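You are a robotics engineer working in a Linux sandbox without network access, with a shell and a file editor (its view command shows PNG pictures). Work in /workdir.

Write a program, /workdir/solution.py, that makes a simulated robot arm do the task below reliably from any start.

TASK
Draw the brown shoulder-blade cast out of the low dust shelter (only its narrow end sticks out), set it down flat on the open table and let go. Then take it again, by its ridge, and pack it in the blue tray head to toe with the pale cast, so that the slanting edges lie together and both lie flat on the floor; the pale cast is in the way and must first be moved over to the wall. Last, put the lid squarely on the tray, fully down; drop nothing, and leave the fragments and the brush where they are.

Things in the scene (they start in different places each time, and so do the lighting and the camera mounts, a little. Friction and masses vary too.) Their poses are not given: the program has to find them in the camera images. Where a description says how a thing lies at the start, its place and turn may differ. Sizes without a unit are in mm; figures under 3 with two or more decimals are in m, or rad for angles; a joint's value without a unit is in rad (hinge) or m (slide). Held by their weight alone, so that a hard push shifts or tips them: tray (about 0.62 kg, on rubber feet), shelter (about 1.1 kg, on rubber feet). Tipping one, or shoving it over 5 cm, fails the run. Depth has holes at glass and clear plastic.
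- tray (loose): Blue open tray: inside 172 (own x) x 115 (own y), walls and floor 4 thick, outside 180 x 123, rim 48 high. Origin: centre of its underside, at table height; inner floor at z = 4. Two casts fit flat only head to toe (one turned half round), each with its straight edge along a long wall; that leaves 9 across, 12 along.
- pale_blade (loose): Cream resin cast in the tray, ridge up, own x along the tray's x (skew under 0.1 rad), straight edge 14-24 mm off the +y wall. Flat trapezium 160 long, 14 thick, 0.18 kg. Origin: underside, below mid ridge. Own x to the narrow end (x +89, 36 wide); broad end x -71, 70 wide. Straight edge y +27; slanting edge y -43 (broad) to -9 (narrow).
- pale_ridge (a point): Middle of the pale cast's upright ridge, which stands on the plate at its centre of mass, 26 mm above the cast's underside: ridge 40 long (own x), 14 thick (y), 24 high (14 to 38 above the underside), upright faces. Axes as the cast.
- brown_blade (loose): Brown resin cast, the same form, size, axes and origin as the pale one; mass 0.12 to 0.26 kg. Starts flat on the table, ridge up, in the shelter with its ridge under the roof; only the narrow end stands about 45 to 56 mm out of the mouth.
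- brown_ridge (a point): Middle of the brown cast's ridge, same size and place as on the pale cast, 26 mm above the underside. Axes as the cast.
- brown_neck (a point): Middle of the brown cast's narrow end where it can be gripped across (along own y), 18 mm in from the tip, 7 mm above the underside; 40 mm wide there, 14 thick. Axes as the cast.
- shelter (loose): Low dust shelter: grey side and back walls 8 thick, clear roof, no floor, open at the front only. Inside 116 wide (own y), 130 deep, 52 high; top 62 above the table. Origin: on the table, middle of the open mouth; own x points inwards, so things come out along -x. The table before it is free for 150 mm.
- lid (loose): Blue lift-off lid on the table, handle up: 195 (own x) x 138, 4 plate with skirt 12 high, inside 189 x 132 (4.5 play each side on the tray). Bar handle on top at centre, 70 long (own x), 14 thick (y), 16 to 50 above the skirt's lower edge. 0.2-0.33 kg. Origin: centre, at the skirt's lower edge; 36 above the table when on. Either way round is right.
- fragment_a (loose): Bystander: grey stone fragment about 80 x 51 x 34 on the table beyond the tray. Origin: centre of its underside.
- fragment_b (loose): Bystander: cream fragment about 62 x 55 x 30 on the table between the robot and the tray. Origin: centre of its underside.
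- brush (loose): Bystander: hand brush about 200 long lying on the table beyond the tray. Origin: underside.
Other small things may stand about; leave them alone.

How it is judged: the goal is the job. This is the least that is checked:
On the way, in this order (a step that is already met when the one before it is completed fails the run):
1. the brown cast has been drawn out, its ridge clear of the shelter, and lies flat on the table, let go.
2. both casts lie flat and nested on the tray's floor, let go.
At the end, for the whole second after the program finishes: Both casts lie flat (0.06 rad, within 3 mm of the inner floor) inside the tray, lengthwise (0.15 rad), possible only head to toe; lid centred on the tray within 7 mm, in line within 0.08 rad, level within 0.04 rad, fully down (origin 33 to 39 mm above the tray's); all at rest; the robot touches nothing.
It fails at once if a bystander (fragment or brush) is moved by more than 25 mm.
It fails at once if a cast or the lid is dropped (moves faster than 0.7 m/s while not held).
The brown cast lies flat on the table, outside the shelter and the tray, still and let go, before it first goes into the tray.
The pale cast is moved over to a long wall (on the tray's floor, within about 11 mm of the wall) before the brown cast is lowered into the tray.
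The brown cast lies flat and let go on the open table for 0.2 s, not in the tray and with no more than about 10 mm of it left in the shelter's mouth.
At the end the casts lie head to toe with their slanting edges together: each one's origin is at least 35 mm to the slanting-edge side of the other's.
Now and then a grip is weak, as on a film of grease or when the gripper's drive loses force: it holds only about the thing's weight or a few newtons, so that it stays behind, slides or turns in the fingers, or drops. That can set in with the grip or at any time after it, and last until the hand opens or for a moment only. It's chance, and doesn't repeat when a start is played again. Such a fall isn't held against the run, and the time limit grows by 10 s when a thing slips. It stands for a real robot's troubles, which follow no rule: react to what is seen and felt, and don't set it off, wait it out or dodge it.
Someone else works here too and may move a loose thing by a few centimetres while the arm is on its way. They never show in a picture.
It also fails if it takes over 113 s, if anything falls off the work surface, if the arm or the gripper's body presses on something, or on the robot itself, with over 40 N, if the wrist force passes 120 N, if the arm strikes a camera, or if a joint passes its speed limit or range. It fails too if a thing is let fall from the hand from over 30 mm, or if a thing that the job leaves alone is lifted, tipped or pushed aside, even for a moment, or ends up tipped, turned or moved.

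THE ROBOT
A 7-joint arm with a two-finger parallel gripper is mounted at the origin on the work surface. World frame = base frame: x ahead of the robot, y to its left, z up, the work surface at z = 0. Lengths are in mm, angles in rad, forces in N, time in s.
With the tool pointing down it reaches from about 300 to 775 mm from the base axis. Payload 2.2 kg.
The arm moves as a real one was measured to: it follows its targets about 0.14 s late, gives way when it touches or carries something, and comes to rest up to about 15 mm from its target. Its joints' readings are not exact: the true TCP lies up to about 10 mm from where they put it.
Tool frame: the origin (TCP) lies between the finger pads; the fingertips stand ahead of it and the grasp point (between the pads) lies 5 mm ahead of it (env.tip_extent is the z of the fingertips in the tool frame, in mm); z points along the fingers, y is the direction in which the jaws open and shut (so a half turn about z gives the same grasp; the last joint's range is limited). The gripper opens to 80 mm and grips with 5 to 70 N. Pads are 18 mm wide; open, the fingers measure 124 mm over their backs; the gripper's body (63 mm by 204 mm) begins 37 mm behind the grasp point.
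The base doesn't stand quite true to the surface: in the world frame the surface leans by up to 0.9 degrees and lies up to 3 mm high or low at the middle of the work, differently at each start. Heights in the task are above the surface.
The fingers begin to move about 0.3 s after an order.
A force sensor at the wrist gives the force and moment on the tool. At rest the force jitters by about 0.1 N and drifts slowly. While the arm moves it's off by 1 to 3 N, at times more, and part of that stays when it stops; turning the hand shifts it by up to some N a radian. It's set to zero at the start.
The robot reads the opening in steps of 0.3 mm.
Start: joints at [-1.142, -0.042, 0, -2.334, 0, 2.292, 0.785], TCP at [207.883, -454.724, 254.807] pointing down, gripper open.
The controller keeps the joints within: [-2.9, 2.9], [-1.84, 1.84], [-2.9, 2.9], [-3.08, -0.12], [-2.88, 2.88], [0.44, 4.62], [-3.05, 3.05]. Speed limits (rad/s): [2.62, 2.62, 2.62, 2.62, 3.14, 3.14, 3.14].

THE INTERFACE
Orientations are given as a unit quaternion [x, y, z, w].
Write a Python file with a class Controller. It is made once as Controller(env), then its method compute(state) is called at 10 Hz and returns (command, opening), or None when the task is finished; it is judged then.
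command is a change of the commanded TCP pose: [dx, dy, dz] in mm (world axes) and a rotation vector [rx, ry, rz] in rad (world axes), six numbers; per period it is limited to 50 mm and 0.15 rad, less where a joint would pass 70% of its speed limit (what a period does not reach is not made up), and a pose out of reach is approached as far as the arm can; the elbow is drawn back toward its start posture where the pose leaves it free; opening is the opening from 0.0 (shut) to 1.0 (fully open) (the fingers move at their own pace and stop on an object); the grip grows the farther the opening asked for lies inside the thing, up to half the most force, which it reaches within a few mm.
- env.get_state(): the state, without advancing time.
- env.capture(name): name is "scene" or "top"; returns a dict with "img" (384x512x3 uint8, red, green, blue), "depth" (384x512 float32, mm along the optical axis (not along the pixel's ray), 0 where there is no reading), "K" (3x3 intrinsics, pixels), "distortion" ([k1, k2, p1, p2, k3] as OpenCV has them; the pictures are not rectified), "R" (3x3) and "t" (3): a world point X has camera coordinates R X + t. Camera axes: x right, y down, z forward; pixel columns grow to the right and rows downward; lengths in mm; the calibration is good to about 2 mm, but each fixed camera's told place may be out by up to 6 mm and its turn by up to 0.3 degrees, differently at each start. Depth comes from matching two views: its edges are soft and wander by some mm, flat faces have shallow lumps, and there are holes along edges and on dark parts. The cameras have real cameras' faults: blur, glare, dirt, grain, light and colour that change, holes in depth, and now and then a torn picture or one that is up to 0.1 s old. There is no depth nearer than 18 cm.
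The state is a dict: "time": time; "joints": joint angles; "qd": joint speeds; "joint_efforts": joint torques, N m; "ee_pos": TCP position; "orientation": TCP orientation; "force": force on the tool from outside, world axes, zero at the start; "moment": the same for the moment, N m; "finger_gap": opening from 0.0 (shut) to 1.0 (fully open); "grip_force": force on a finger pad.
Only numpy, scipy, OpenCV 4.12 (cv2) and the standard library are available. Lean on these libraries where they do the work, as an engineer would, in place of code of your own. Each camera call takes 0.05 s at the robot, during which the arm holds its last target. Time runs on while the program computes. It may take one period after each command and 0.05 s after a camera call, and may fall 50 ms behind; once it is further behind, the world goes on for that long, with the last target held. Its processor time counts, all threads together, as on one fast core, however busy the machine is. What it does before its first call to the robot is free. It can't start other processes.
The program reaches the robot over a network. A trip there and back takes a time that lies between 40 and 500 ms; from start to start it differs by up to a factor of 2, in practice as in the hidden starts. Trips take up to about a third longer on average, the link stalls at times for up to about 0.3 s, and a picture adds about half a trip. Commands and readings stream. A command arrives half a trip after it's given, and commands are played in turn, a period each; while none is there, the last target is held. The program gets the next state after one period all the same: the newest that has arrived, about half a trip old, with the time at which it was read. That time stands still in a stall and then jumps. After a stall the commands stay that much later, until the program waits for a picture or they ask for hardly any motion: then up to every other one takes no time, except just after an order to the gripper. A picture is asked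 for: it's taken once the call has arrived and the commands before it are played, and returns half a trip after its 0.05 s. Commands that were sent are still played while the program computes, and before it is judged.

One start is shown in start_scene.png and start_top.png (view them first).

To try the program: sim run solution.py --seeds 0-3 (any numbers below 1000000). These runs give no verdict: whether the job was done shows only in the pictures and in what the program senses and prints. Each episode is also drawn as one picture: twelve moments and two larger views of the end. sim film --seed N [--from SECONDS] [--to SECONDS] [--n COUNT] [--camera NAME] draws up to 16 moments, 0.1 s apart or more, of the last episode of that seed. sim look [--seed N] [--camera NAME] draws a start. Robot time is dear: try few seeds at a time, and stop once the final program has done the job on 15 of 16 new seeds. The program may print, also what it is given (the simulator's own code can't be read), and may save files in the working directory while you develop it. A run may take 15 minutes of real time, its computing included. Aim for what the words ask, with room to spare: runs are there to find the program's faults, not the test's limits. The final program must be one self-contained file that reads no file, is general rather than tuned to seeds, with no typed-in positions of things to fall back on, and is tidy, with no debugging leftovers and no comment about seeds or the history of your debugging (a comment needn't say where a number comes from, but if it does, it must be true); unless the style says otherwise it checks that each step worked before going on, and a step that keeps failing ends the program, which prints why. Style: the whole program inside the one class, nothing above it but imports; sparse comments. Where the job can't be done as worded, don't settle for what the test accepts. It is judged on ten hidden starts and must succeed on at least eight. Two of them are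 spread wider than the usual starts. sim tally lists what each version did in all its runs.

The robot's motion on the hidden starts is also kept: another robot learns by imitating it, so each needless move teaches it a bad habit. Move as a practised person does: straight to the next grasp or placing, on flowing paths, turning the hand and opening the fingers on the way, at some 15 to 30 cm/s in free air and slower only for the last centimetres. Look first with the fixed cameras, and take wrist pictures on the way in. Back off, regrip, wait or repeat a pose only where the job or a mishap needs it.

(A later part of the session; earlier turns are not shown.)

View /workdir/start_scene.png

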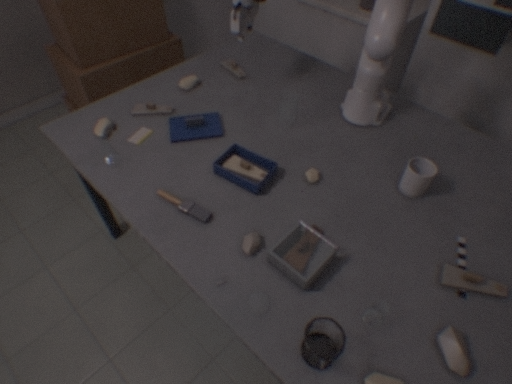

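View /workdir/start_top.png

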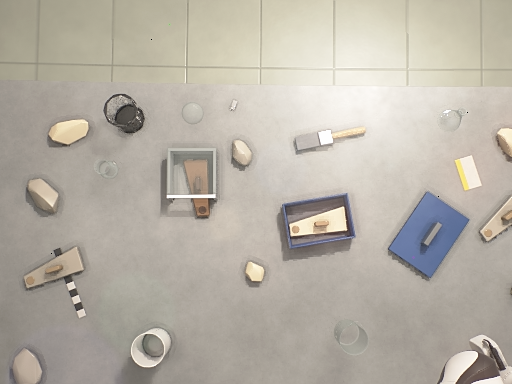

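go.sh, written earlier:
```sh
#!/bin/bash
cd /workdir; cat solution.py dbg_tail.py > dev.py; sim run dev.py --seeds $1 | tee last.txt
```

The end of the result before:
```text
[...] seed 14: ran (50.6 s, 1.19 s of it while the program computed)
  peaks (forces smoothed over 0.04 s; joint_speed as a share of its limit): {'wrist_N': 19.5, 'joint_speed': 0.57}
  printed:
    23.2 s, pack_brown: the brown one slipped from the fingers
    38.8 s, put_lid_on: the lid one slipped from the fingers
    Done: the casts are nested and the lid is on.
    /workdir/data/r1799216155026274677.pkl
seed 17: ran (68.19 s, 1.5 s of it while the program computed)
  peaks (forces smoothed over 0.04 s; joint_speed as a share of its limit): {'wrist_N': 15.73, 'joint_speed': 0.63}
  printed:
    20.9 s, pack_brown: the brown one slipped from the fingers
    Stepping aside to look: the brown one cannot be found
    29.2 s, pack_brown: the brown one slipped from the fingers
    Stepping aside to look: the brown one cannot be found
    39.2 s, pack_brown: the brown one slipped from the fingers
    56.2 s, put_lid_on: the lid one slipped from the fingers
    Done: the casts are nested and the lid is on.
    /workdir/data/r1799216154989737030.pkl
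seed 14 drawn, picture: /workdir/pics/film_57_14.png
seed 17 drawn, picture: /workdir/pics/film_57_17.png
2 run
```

```bash
cd /workdir && awk 'length>120{print FILENAME": "FNR": "length}' solution.py; cat solution.py
```

```bash
cd /workdir && sim tally; ls; cat go.sh
```

```text
solution.py: 661: 124
import itertools
from collections import Counter, deque
from types import SimpleNamespace

import cv2
import numpy as np
from scipy.spatial.transform import Rotation


class Controller:
    """Draws the brown cast out, packs it beside the pale one and closes the tray.

    Things have a pose (x, y, yaw) in the top camera's frame, levelled on the table.
    The hand has (x, y, z, yaw, tilt, roll) at its fingertips; `offset` links the two.
    """

    class Mishap(Exception):
        pass

    DT = 0.1
    SCALE = np.array([1, 1, 1, 150, 150, 150])  # weighs turns against shifts
    MIDDLE = np.array([550., 0, 0])  # of the arm's working area
    BOX = np.array([[1., 1], [-1, 1], [-1, -1], [1, -1]])
    CAST = np.array([[89., 27], [-71, 27], [-71, -43], [89, -9]])
    DISC = np.array([[np.cos(a), np.sin(a)] for a in np.arange(16) * np.pi / 8])
    SHAPES = {  # outline, its lower and upper height, the picture channel that shows it
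        "tray": (BOX * [90, 61.5], 0, 48, "blue"),
        "lid": (BOX * [97.5, 69], 0, 16, "blue"),
        "brown": (CAST, 0, 14, "warm"),
        "pale": (CAST, 14, 14, "cream"),
        "shelter": (BOX * [65, 66] + [73, 0], 62, 62, "hole"),
        "cap": (DISC * 34, 0, 0, "dark"),
    }
    INSIDE = np.array([86, 57.5])
    FLOOR, RIM, LID_ON = 4, 48, 36
    TAPER = 34 / 160
    CAP_HEIGHT, CAP_OUT = 287, 3.5  # the wrist's dark cap: behind the fingertips, and outward of their axis
    GRIP_HEIGHT = {"pale": 24, "brown": 24, "lid": 28}  # fingertips above the underside
    CLEAR = 76  # height at which the hand, or what it carries, passes over everything
    SPEED, ACCEL, CREEP = 280, 750, 22

    JOINT_SPEED = np.array([2.62] * 4 + [3.14] * 3)
    # Links as (a, d, quarter turns of twist).
    LINKS = [(0, 333, 0), (0, 0, -1), (0, 316, 1), (82.5, 0, 1), (-82.5, 384, -1), (0, 0, 1), (88, 0, 1)]
    # A spring and friction model of the arm, fitted to test moves; only the ratios matter.
    TOOL_STIFFNESS = np.diag([164, 164, 164, 5.7, 5.7, 5.7])
    JOINT_STIFFNESS = np.diag([40, 30.6, 51, 14.7, 35, 26, 8.3])
    FRICTION = 0.9 * np.array([0.32, 0.89, 0.47, 0.42, 0.98, 0.47, 0.24])
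    SAG = np.array([0.1, -0.67, 0, 0.15, 0, -0.04, 0])

    def __init__(self, env):
        self.env = env
        self.state = env.get_state()
        self.cams, self.things = {}, {}
        self.goal, self.offset = np.zeros(6), np.zeros(4)
        self.opening, self.fresh = 80., False
        self.held, self.least_gap, self.carry, self.taken_at = None, 0, [], None
        self.flip = 0.  # hand's yaw less that of the thing it is after
        self.table_spot = None
        self.script = self.run()

    def compute(self, state):
        self.fresh = state["time"] > self.state["time"]
        self.state = state
        if next(self.script, "finished"):
            return None
        return self.steer(), self.opening / 80

    # ---- the job ----

    def run(self):
        try:
            self.survey()
            self.start_servo()
            tries, trouble = Counter(), "the pictures do not show it done"
            while step := self.next_step():
                tries[step] += 1
                if tries[step] > 6:
                    raise self.Mishap(f"{step.__name__} keeps failing: {trouble}")
                try:
                    yield from step()
                except self.Mishap as mishap:
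                    trouble = mishap
                    print(f"{self.state['time']:.1f} s, {step.__name__}: {trouble}")
                    yield from self.recover(clear_view=not self.held and tries[step] > 1)
            print("Done: the casts are nested and the lid is on.")
        except self.Mishap as mishap:
            print("Stopped:", mishap)

    def next_step(self):
        if self.closed():
            return None
        if self.lid_over_tray() or self.nested():
            return self.put_lid_on
        if self.in_shelter():
            return self.draw_out
        if not self.pale_at_wall() and not self.in_tray("brown"):
            return self.shift_pale
        return self.pack_brown

    def draw_out(self):
        brown = self.things["brown"]
        self.flip = np.pi
        for _ in range(2):
            yield from self.travel(self.neck_pose(self.CLEAR), 64)
            yield from self.look("brown", also=("shelter", "tray", "lid"))
            if self.near(self.neck_pose(self.CLEAR), 45):
                break
        grasp = self.neck_pose(0)
        path, lift, on_rim = self.plan_draw(self.over_table(grasp))
        touch = yield from self.descend(grasp, slow=15, entry=35, beyond=14)
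        if touch is None or touch > 16:
            raise self.Mishap("the fingers did not find the table beside the neck")
        self.offset[2] += touch - 9 * np.sin(grasp[4]) - 4 * on_rim
        self.goal[2] += 2.5
        yield from self.grip("brown", 34, 60)

        start, width = self.goal.copy(), self.gap()
        length = np.linalg.norm(np.diff(path(np.linspace(0, 1, 9))[:, :2], axis=0), axis=1).sum()
        span, progress = self.leg(np.array([length, 0, 0]), 160 if lift < 8 else 120, 500)
        for t in self.times(span):
            dx, dy, turn = path(progress(t - 0.1 * (1 - t / span)))
            self.goal = start + [dx, dy, lift * self.ease(t / 0.2), turn, 0, 0]
            yield from self.tick()
        yield from self.descend(np.r_[self.goal[:2], start[2], self.goal[3:]], beyond=2)
        yield from self.settle(3, within=9)
        brown.pose = self.carried(brown.pose, self.over_table(start), self.over_table(self.goal))
        yield from self.release(width + 18, "brown")
        if self.in_shelter():
            raise self.Mishap("the brown cast is not clear of the shelter")

    def shift_pale(self):
        tray = self.things["tray"]
        if not (yield from self.take("pale", tray.pose[2], self.shift_pale)):
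            return
        target = np.r_[self.place(tray.pose, [-12, self.INSIDE[1] - 27]), tray.pose[2]]
        yield from self.glide(self.holding_at(target, self.FLOOR + 1), accel=200)
        yield from self.settle(6)
        yield from self.leave_at(target, self.FLOOR, 18, "tray", "pale")
        if not self.pale_at_wall():
            raise self.Mishap("the pale cast did not come to the wall")

    def pack_brown(self):
        brown, tray = self.things["brown"], self.things["tray"]
        if not (yield from self.take("brown", tray.pose[2] + np.pi, self.pack_brown)):
            return
        if self.lies_at("brown", 0):
            self.table_spot = brown.pose
        for _ in range(2 if self.pale_at_wall() else 0):
            yield from self.travel(self.holding_at(self.slot()[1], self.CLEAR))
            yield from self.look(also=("tray", "brown"))
            slot, entry = self.slot()
            target = self.holding_at(slot, self.FLOOR)
            aside, free = entry[:2] - slot[:2], self.state["force"][2]
            touch = yield from self.descend(target, slow=8, entry=self.RIM + 6, beyond=8, speed=70, aside=aside)
            if touch is not None and 7 < touch < 22:  # on the pale cast's edge: slide off towards the wall
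                target[:2] -= aside
                yield from self.glide(np.r_[target[:2], self.goal[2:] + [1, 0, 0, 0]])
                yield from self.settle(5)
                touch = yield from self.descend(target, slow=22, beyond=8, press=5, free=free)
            if touch is None or touch < 22:
                yield from self.leave_at(slot, self.FLOOR, 18, "tray", "brown")
                if not self.nested():
                    raise self.Mishap("the casts do not lie nested")
                return
            print(f"The brown cast stopped {touch:.0f} mm above the tray's floor.")
        yield from self.travel(self.holding_at(self.table_spot, self.CLEAR))
        yield from self.descend(self.holding_at(self.table_spot, 0), slow=15, beyond=8, press=7)
        yield from self.leave_at(self.table_spot, 0, 40)
        raise self.Mishap("the brown cast would not go in and is back on the table")

    def put_lid_on(self):
        lid, tray = self.things["lid"], self.things["tray"]
        if not (yield from self.take("lid", None, self.put_lid_on)):
            return
        self.flip = self.hand_yaw(tray.pose[2], tray.pose[:2]) - tray.pose[2]
        # Stopping short keeps one end of the tray in view.
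        short = [np.copysign(45, self.local(tray.pose, lid.pose[:2])[0]), 0]
        for _ in range(3):
            yield from self.travel(self.holding_at(np.r_[self.place(tray.pose, short), tray.pose[2]], self.CLEAR))
            yield from self.look(also=("lid", "tray"))
            touch = yield from self.descend(self.holding_at(tray.pose, self.LID_ON), slow=14, entry=22, beyond=8)
            if touch is None or touch < 5:
                break
            seen = SimpleNamespace(pose=tray.pose, z=self.LID_ON + touch, lean=(0, 0))
            self.rest_on("lid", seen, self.view("top"))
            if seen.z == self.LID_ON:  # seated after all: it had slid down in the fingers
                break
            print(f"The lid stopped {touch:.0f} mm above its seat.")
        yield from self.leave_at(tray.pose, self.LID_ON, 44)
        yield from self.glide(self.goal + [0, 0, 60, 0, 0, 0])
        yield from self.look("lid")
        if not self.closed():
            raise self.Mishap("the lid is not fully down")

    def take(self, name, yaw_to, step):
        """Grips a ridge or handle; returns False if the last look shows that another step is due."""
        thing = self.things[name]
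        self.flip = self.hand_yaw(thing.pose[2], thing.pose[:2], yaw_to) - thing.pose[2]
        for _ in range(2):
            grasp, opening = self.grasp_pose(name)
            yield from self.travel(self.raised(grasp, thing.z + 62), opening)
            needed = ("pale", name) if name == "brown" and self.lies_at(name, 0) else (name,)
            yield from self.look(*needed, also=self.in_sight())
            if self.next_step() != step:
                return False
            grasp, self.opening = self.grasp_pose(name)
            if self.near(grasp, 45):
                break
        touch = yield from self.descend(grasp, entry=32)
        if touch is None or touch < 7:
            yield from self.grip(name, 10, 19)
        if self.hand()[2] - grasp[2] > 7:
            self.held = None
            raise self.Mishap(f"the fingers met something on the way down to the {name} one")
        return True

    def leave_at(self, pose, z, opening, *check):
        thing = self.things[self.held]
        thing.pose, thing.z, thing.lean, thing.support = pose.copy(), z, (0, 0), 0
        yield from self.release(opening, *check)

    def recover(self, clear_view):
        """Frees the hand, rises, and finds everything again, stepping out of the picture if need be."""
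        lost, self.held = self.held, None
        if np.linalg.norm(self.state["force"]) > 12:
            self.goal = self.hand()
            yield from [None] * 7
        if lost and self.gap() > 10 and self.state["grip_force"] > 20:
            yield from self.descend(np.r_[self.goal[:2], self.offset[2], self.goal[3:]], speed=40, free=0)
        if self.opening == 0:
            yield from self.release(max(self.gap() + 5, 18))
        yield from self.glide(self.raised(self.goal))
        if not clear_view:
            yield from self.settle(6, within=5)
            try:
                if lost and lost != "pale":
                    self.find_dropped(lost)
                else:
                    yield from self.look(also=self.in_sight())
                return
            except self.Mishap as mishap:
                print(f"Stepping aside to look: {mishap}")
        yield from self.step_aside(self.goal[:2])
        self.search()

    def in_sight(self):
        return ("lid",) if self.lid_over_tray() else ("tray", "pale", "brown", "lid")

    def step_aside(self, xy):
        radius, bearing = np.hypot(*xy), np.arctan2(xy[1], xy[0])
        if radius < 570:
            bearing -= np.copysign(0.55, bearing)
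        spot = 380 * np.array([np.cos(bearing), np.sin(bearing)])
        yield from self.glide(np.r_[spot, 170, self.goal[3], 0, 0])

    # ---- what is known about the things ----

    def in_shelter(self):
        brown = self.things["brown"]
        x, y = self.local(self.things["shelter"].pose, self.place(brown.pose, self.CAST)).T
        return brown.z < 12 and ((x > 0) & (x < 138) & (abs(y) < 60)).any()

    def ridge_under_roof(self):
        x, y = self.local(self.things["shelter"].pose, self.things["brown"].pose[:2])
        return self.in_shelter() and x > -35 and abs(y) < 60

    def in_tray(self, name):
        return (abs(self.local(self.things["tray"].pose, self.things[name].pose[:2])) < self.INSIDE).all()

    def corners_in_tray(self, name):
        return self.local(self.things["tray"].pose, self.place(self.things[name].pose, self.CAST))

    def lies_at(self, name, z):
        return abs(self.things[name].z - z) < 1 and not any(self.things[name].lean)

    def pale_at_wall(self):
        return self.corners_in_tray("pale")[:2, 1].min() > self.INSIDE[1] - 6.5

    def slant_gap(self, brown_pose):
        x, y = self.local(self.things["pale"].pose, self.place(brown_pose, self.CAST[2:])).T
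        return (-9 - (89 - x) * self.TAPER - y).min()

    def nested(self):
        brown, pale = self.things["brown"], self.things["pale"]
        return (all(self.lies_at(n, self.FLOOR) and (abs(self.corners_in_tray(n)) < self.INSIDE + 4).all()
                    for n in ("brown", "pale"))
                and abs(self.wrap(brown.pose[2] - pale.pose[2] - np.pi)) < 0.15 and self.slant_gap(brown.pose) > -4)

    def lid_over_tray(self):
        return self.things["lid"].z > 15 and np.hypot(*(self.things["lid"].pose - self.things["tray"].pose)[:2]) < 130

    def closed(self):
        off = self.things["lid"].pose - self.things["tray"].pose
        return self.lies_at("lid", self.LID_ON) and np.hypot(*off[:2]) < 7.5 and abs(self.wrap(off[2], np.pi)) < 0.1

    # ---- where the hand should go ----

    def aim(self, pose, z, tilt=0., roll=0.):
        yaw = pose[2] + self.flip + self.offset[3]
        return np.r_[np.r_[pose[:2], z] + self.offset[:3], self.goal[3] + self.wrap(yaw - self.goal[3]), tilt, roll]

    def holding_at(self, pose, z):
        return self.aim(pose, z + self.GRIP_HEIGHT[self.held])

    def over_table(self, hand):
        return (hand[:4] - self.offset)[[0, 1, 3]]

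    def raised(self, pose, z=0):
        return np.r_[pose[:2], max(pose[2], max(z, self.CLEAR) + self.offset[2]), pose[3:]]

    def near(self, pose, reach):
        return np.hypot(*(pose - self.goal)[:2]) < reach and abs(pose[3] - self.goal[3]) < 0.5

    def hand_yaw(self, yaw, xy, yaw_to=None):
        """The nearer of the two equal grips that also leaves the last joint room at the tray."""
        def cost(option):
            turn = self.wrap(self.things["tray"].pose[2] - yaw, np.pi) if yaw_to is None else self.wrap(yaw_to - yaw)
< truncated lines 320-751 >
... seen, contrast in parts:
            matched = weight * seen[i, j] * (edge[i, j] > max(0.25 * contrast, 0.025))
            rows = np.c_[normals, (points[:, 0] * normals[:, 1] - points[:, 1] * normals[:, 0]) / 70]
            hold += rows.T @ (rows * matched[:, None])
            good, shown = good + matched.sum(), shown + weight * seen[i, j].sum()
        # Support counts the matched points that hold the pose in its weakest direction.
        hold[2, 2] += 8 * (abs(pose[2] - guess[2]) < 0.025)
        return SimpleNamespace(pose=pose, z=z, lean=lean, agree=good / shown, support=np.linalg.eigvalsh(hold)[0],
                               matched=good, contrast=parts[0][-1])

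    def rest_on(self, name, found, top):
        """Sets the height and lean (pitch, roll): flat on the table, floor or rim unless depth says otherwise."""
        corners, _, thickness, _ = self.SHAPES[name]
        grid = np.mgrid[-90:91:3, -60:61:3].reshape(2, -1).T
        keep = (abs(grid) > ([46, 18] if name == "lid" else [30, 15])).any(1)
        for a, b in zip(corners, np.roll(corners, -1, 0)):
            keep &= (grid - a) @ [a[1] - b[1], b[0] - a[0]] > 8 * np.linalg.norm(b - a)
        points = np.c_[grid[keep], np.full(keep.sum(), thickness)] @ self.leaning(found.lean).T
        px = self.project(top.cam, np.c_[self.place(found.pose, points[:, :2]), points[:, 2] + found.z])
        blind = self.hidden(top, max(found.z + 60, 100)) + cv2.dilate(top.hole, np.ones((3, 3)))
        shown, measured = self.sample(blind, px) < 0.05, self.sample(top.height, px)
        if shown.sum() < 50 or (shown.mean() < 0.6 and any(found.lean)
                                and abs(np.median((measured - points[:, 2] - found.z)[shown])) < 9):
            return
        points = np.c_[points[:, :2], measured - thickness][shown]
        plane = self.fit_plane(points)
        heights = points[:, :2] @ plane[:2] + plane[2]
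        on_tray = (abs(self.local(self.things["tray"].pose, found.pose[:2])) < self.INSIDE).all()
        level = (self.LID_ON if name == "lid" else self.FLOOR) * on_tray
        if np.percentile(heights, 85) < level + 7 + 250 / len(points):
            found.z, found.lean = level, (0, 0)
        else:
            plane[:2] *= points[:, :2].std(0) > [12, 6]
            pitch = -np.arctan(plane[0])
            found.lean = tuple(np.clip([pitch, np.arctan(plane[1] * np.cos(pitch))], -0.95, 0.95))
            middle = np.mean(heights - points[:, :2] @ plane[:2]) + thickness
            found.z = max(middle - thickness / np.cos(found.lean).prod(), level + 2)

    def track(self, name, views):
        thing = self.things[name]
        found = self.fit(name, views, thing.pose, thing.z, thing.lean)
        moved = name != self.held and np.linalg.norm((found.pose - thing.pose) * [1, 1, 70]) > 5
        if moved or found.agree < 0.85 or found.support < 1.5:
            reach = 21 if name in (self.held, "pale") else 54
            wide = self.fit(name, views, thing.pose, thing.z, thing.lean, reach, 0.36)
            better = wide.matched * wide.agree > 1.08 * found.matched * found.agree
            if better and wide.agree > 0.6 and wide.support > 2.5:
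                found, moved = wide, True
        if moved:
            found = self.fit(name, views, found.pose, found.z, found.lean)
        if name != self.held and (name == "lid" or name == "brown" and not self.ridge_under_roof()):
            before = found.z, found.lean
            self.rest_on(name, found, views[0])
            if (found.z, found.lean) != before:
                found = self.fit(name, views, found.pose, found.z, found.lean)
        return found

    def update(self, name, found):
        """Takes over a new pose, unless it only repeats one that was seen better."""
        thing = self.things[name]
        change = np.linalg.norm([*(found.pose - thing.pose)[:2], 70 * self.wrap(found.pose[2] - thing.pose[2]),
                                 found.z - thing.z])
        if change < (10 if any(thing.lean) else 4) and found.support < 0.7 * thing.support:
            return
        if name == "tray":
            for other in ("pale", "brown"):
                if other != self.held and self.in_tray(other):
                    self.things[other].pose = self.carried(self.things[other].pose, thing.pose, found.pose)
        thing.pose, thing.z, thing.lean, thing.support = found.pose, found.z, found.lean, found.support

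    def convincing(self, name, found):
        """It takes less to confirm a pose than to change it."""
        change = np.linalg.norm((found.pose - self.things[name].pose) * [1, 1, 70])
        if change < 3.5 and name != self.held:
            return found.agree > 0.7 and found.support > 1 or found.agree > 0.45 and found.support > 6
        return found.agree > 0.7 and found.support > (2.5 if change < 9 else 6)

    def look(self, *needed, also=(), calibrate=True):
        """Finds the named things anew, and the hand by its cap and by what it holds."""
        moving = np.linalg.norm((self.trail[-1] - self.trail[-4]) * self.SCALE) > 3
        for _ in range((3 if self.held else 1) if moving and calibrate else 0):
            yield from self.tick()
        views = [self.view("top")]
        hand = self.hand()
        self.trail.extend(self.goal.copy() for _ in range(3))
        self.trims.extend([self.trims[-1]] * 3)
        if calibrate:
            self.find_cap(views[0], hand)
        if self.held:
            thing = self.things[self.held]
            thing.pose = self.over_table(hand) - [0, 0, self.flip]
            thing.z, thing.lean, thing.support = hand[2] - self.offset[2] - self.GRIP_HEIGHT[self.held], (0, 0), 0
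        for name in dict.fromkeys(also + needed):
            found = self.track(name, views)
            if not self.convincing(name, found) and (name in needed or self.held or name == "tray"):
                if len(views) == 1:
                    views.append(self.view("scene"))
                    found = self.track(name, views)
                if found.agree < 0.5 and name in needed:
                    views[0] = self.view("top")
                    found = self.track(name, views)
            if self.convincing(name, found) or (name in needed and found.agree > 0.5 and found.support > 1):
                self.update(name, found)
            elif name in needed and found.agree <= 0.5:
                raise self.Mishap(f"the {name} one is not where it should be")
        if self.held:
            pose = self.things[self.held].pose
            self.offset[:2] = hand[:2] - pose[:2]
            self.offset[3] = np.clip(self.wrap(hand[3] - self.flip - pose[2]), -0.025, 0.025)

    def find_cap(self, top, hand):
        axis = -self.hand_turn(hand).as_matrix()[:, 2]
        cap = hand[:3] + self.CAP_HEIGHT * axis - self.offset[:3]
        cap[:2] += self.CAP_OUT * hand[:2] / np.hypot(*hand[:2])
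        found = self.fit("cap", [top], np.r_[cap[:2], 0], cap[2], (np.arcsin(axis[0]), -np.arcsin(axis[1])), 21, 0)
        if found.agree > 0.7 and found.support > 6:
            self.offset[:2] += cap[:2] - found.pose[:2]

    def blobs(self, cam, mask, z, size):
        """Poses of the mask's patches, the nearest in size first."""
        count, labels, stats, _ = cv2.connectedComponentsWithStats(mask.astype(np.uint8))
        found = []
        for k in np.flatnonzero(stats[1:, cv2.CC_STAT_AREA] > 100) + 1:
            (x, y), sides, angle = cv2.minAreaRect(np.float32(self.unproject(cam, labels == k, z)))
            misfit = abs(max(sides) - size[0]) + abs(min(sides) - size[1])
            found.append((misfit, np.array([x, y, np.radians(angle + 90 * (sides[1] > sides[0]))])))
        return [pose for misfit, pose in sorted(found, key=lambda f: f[0]) if misfit < 110]

    def best(self, name, fits):
        fits = [f for f in fits if f.agree > 0.45 and f.support > 2]
        if not fits:
            raise self.Mishap(f"the {name} one cannot be found")
        return max(fits, key=lambda f: f.matched * f.agree * f.contrast ** 0.5)

    def blue_guesses(self, name, top):
        """The lid is a solid blue patch, the tray a thin blue ring."""
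        blue = cv2.GaussianBlur(top.channels["blue"], (0, 0), 0.8) * (abs(top.height - 35) < 60)
        for share in (0.15, 0.35):
            mask = np.uint8(blue > share * np.percentile(blue, 99.3))
            solid = cv2.morphologyEx(mask, cv2.MORPH_OPEN, np.ones((11, 11)))
            ring = cv2.morphologyEx(mask & ~cv2.dilate(solid, np.ones((9, 9))), cv2.MORPH_CLOSE, np.ones((7, 7)))
            patch = (solid, 16, (195, 138)) if name == "lid" else (ring, 40, (182, 125))
            yield from self.blobs(top.cam, *patch)[:1]

    def brown_guesses(self, top):
        warm = cv2.GaussianBlur(top.channels["warm"], (0, 0), 1)
        last_known = np.array([self.things["brown"].pose, *self.carry[-1:]])[:, :2]
        for share in (0.35, 0.55, 0.75):
            for patch in self.blobs(top.cam, warm > share * np.percentile(warm, 99.7), 25, (160, 68))[:5]:
                if np.linalg.norm(last_known - patch[:2], axis=1).min() < 220:
                    for pose in (patch, patch + [0, 0, np.pi]):
                        yield np.r_[self.place(pose, [-9, 8]), pose[2]]

    def alight(self, name, views, guess):
        """Fits a thing of unknown height and lean, taking turns between depth and outline."""
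        found = SimpleNamespace(pose=guess, z=10, lean=(0, 0))
        for reach, swing in ((27, 0.28), (12, 0.12), (6, 0.04)):
            found = self.fit(name, views, found.pose, found.z, found.lean, reach, swing)
            self.rest_on(name, found, views[0])
        found = self.fit(name, views, found.pose, found.z, found.lean)
        if name == "brown":
            browner = self.warmth(found, views[0]) > 1.3 * self.warmth(self.things["pale"], views[0], 20)
            found.agree *= browner
        return found

    def warmth(self, cast, top, percentile=50):
        points = self.place(cast.pose, np.mgrid[-60:81:10, 0:21:10].reshape(2, -1).T)
        px = self.project(top.cam, np.c_[points, np.full(len(points), cast.z + 14)])
        shown = self.sample(top.channels["warm"], px)[self.sample(self.hidden(top, 110), px) < 0.5]
        return np.percentile(shown, percentile) if shown.size else 0

    def find_dropped(self, name):
        """Tries the place it was taken from, then the last stretch of the way it was carried."""
        views = [self.view("top"), self.view("scene")]
        guesses = [self.taken_at]
        for hand in self.carry[-7:]:
            pose = self.carried(self.taken_at, self.carry[0], hand)
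            if np.hypot(*(pose - guesses[-1])[:2]) > 30:
                guesses.append(pose)
        found = self.best(name, [self.alight(name, views, pose) for pose in guesses])
        if found.agree < 0.8 or found.support < 6:
            raise self.Mishap(f"the {name} one is out of sight")
        self.update(name, found)

    def search(self):
        """Finds things that are no longer near their last poses; the arm must be out of the way."""
        top = self.view("top")
        for name in ("lid", "tray", "pale", "brown"):
            if name not in self.in_sight():
                continue
            found = self.track(name, [top])
            if name == "lid" and found.agree < 0.85:
                found = self.best(name, [found] + [self.alight(name, [top], g) for g in self.blue_guesses(name, top)])
            elif name == "brown" and not self.ridge_under_roof() and (found.agree < 0.9 or any(found.lean)):
                guesses = [found.pose, *self.brown_guesses(top)]
                found = self.best(name, [self.alight(name, [top], g) for g in guesses])
            if found.agree > 0.6:
                self.update(name, found)

    def survey(self):
        for attempt in range(3):
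            top = self.view("top")
            try:
                self.find_all(top)
                break
            except self.Mishap:
                if attempt == 2:
                    raise
        self.find_clutter(top)
        self.join_cameras(self.view("scene"))

    def find_all(self, top):
        things = self.things
        for name in ("lid", "tray"):
            guesses = self.blue_guesses(name, top)
            things[name] = self.best(name, [self.fit(name, [top], g, reach=24, swing=0.16) for g in guesses])
        tray = things["tray"].pose
        guesses = [np.r_[self.place(t, [-9, 12]), t[2]] for t in (tray, tray + [0, 0, np.pi])]
        things["pale"] = self.best("pale", [self.fit("pale", [top], g, self.FLOOR, (0, 0), 12, 0.12) for g in guesses])
        tray[2] = things["pale"].pose[2] + self.wrap(tray[2] - things["pale"].pose[2], np.pi)
        roofs = self.blobs(top.cam, cv2.morphologyEx(top.hole, cv2.MORPH_OPEN, np.ones((9, 9))), 62, (132, 130))[:1]
        guesses = [roof + [0, 0, k * np.pi / 2] for roof in roofs for k in range(4)]
        things["brown"] = self.best("brown", [self.fit("brown", [top], np.r_[self.place(g, [34, 5]), g[2]],
                                                       reach=18, swing=0.16) for g in guesses])
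        roof = min(guesses, key=lambda g: abs(self.wrap(g[2] - things["brown"].pose[2] - np.pi)))
        things["shelter"] = self.fit("shelter", [top], np.r_[self.place(roof, [-73, 0]), roof[2]])

    def find_clutter(self, top):
        glass = cv2.morphologyEx(top.hole, cv2.MORPH_OPEN, np.ones((9, 9))) > 0
        mask = (cv2.medianBlur(top.height, 5) > 13) & (top.height < 160) | glass
        z = np.where(glass, 60, top.height)[mask]
        points = np.c_[self.unproject(top.cam, mask, z[:, None]), z]
        for name, thing in self.things.items():
            xy, outline = self.local(thing.pose, points[:, :2]), self.SHAPES[name][0]
            points = points[((xy < outline.min(0) - 22) | (xy > outline.max(0) + 22)).any(1)]
        self.clutter = points

    def join_cameras(self, scene):
        """Moves the scene camera so that it sees the things where the top camera does."""
        planes = (self.cams["top"].plane + scene.cam.plane) / 2
        self.lean = Rotation.from_rotvec([planes[1], -planes[0], 0])
        self.offset[2] = 0.3 * planes[2]
        pairs = []
        for name in ("tray", "pale", "lid"):
            thing = self.things[name]
            found = self.fit(name, [scene], thing.pose, thing.z, reach=24, swing=0.04)
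            if found.agree > 0.7:
                pairs += [[self.place(pose, [x, 0]) for pose in (found.pose, thing.pose)] for x in (-90, 90)]
        if pairs:
            seen, true = np.array(pairs).transpose(1, 0, 2)
            yaw = np.angle(np.vdot((seen - seen.mean(0)) @ [1, 1j], (true - true.mean(0)) @ [1, 1j]))
            scene.cam.eye[:2] = self.place(np.r_[true.mean(0), yaw], scene.cam.eye[:2] - seen.mean(0))
            scene.cam.R = scene.cam.R @ Rotation.from_rotvec([0, 0, -yaw]).as_matrix()
            self.offset[:2] = (seen - true).mean(0) / 2
```

```text
versions 1-2: 11 runs
version 3, dyn2.py: 2 runs, on seeds 1-2; peak wrist force 1 N, highest fall 0 mm, largest shift of a thing to be left alone 0 mm
version 4, grab.py: 20 runs, on seeds 10-29; peak wrist force 0 N, highest fall 0 mm, largest shift of a thing to be left alone 0 mm
version 5, dev.py: 1 runs, on seeds 0; peak wrist force 8 N, highest fall 0 mm, largest shift of a thing to be left alone 0 mm
version 6, exp.py: 1 runs, on seeds 5; peak wrist force 3 N, highest fall 0 mm, largest shift of a thing to be left alone 0 mm
version 7, dev.py: 3 runs, on seeds 2-4; peak wrist force 15 N, highest fall 0 mm, largest shift of a thing to be left alone 0 mm
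version 8, dev.py: 4 runs, on seeds 15-16,19,29; peak wrist force 16 N, highest fall 1 mm, largest shift of a thing to be left alone 0 mm
version 9, inj.py: 2 runs, on seeds 10,12; peak wrist force 14 N, highest fall 18 mm, largest shift of a thing to be left alone 0 mm
version 10, inj.py: 2 runs, on seeds 12-13; peak wrist force 12 N, highest fall 27 mm, largest shift of a thing to be left alone 0 mm
version 11, inj.py: 2 runs, on seeds 12-13; peak wrist force 12 N, highest fall 27 mm, largest shift of a thing to be left alone 0 mm
version 12, dev.py: 6 runs, on seeds 30-35; peak wrist force 17 N, highest fall 13 mm, largest shift of a thing to be left alone 0 mm
version 13, dev.py: 1 runs, on seeds 30; peak wrist force 13 N, highest fall 0 mm, largest shift of a thing to be left alone 0 mm
version 14, inj.py: 2 runs, on seeds 14,17; peak wrist force 20 N, highest fall 21 mm, largest shift of a thing to be left alone 0 mm
The program as it stands hasn't run.
ad.py
bl.py
cap.py
clear.py
data
dbg_tail.py
dev.py
dyn.py
dyn2.py
exp.py
exp_tail.py
go.sh
grab.py
id.py
id2.py
id3.py
id4.py
inj.py
inj.sh
inj_tail.py
kin.py
last.txt
off.py
one.py
pics
rep.py
rep2.py
rep3.py
show.py
solution.py
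start_scene.png
start_top.png
summ.py
tear.py
tv.py
tv2.py
v2.py
vis.py
viz.py
#!/bin/bash
cd /workdir; cat solution.py dbg_tail.py > dev.py; sim run dev.py --seeds $1 | tee last.txt
```

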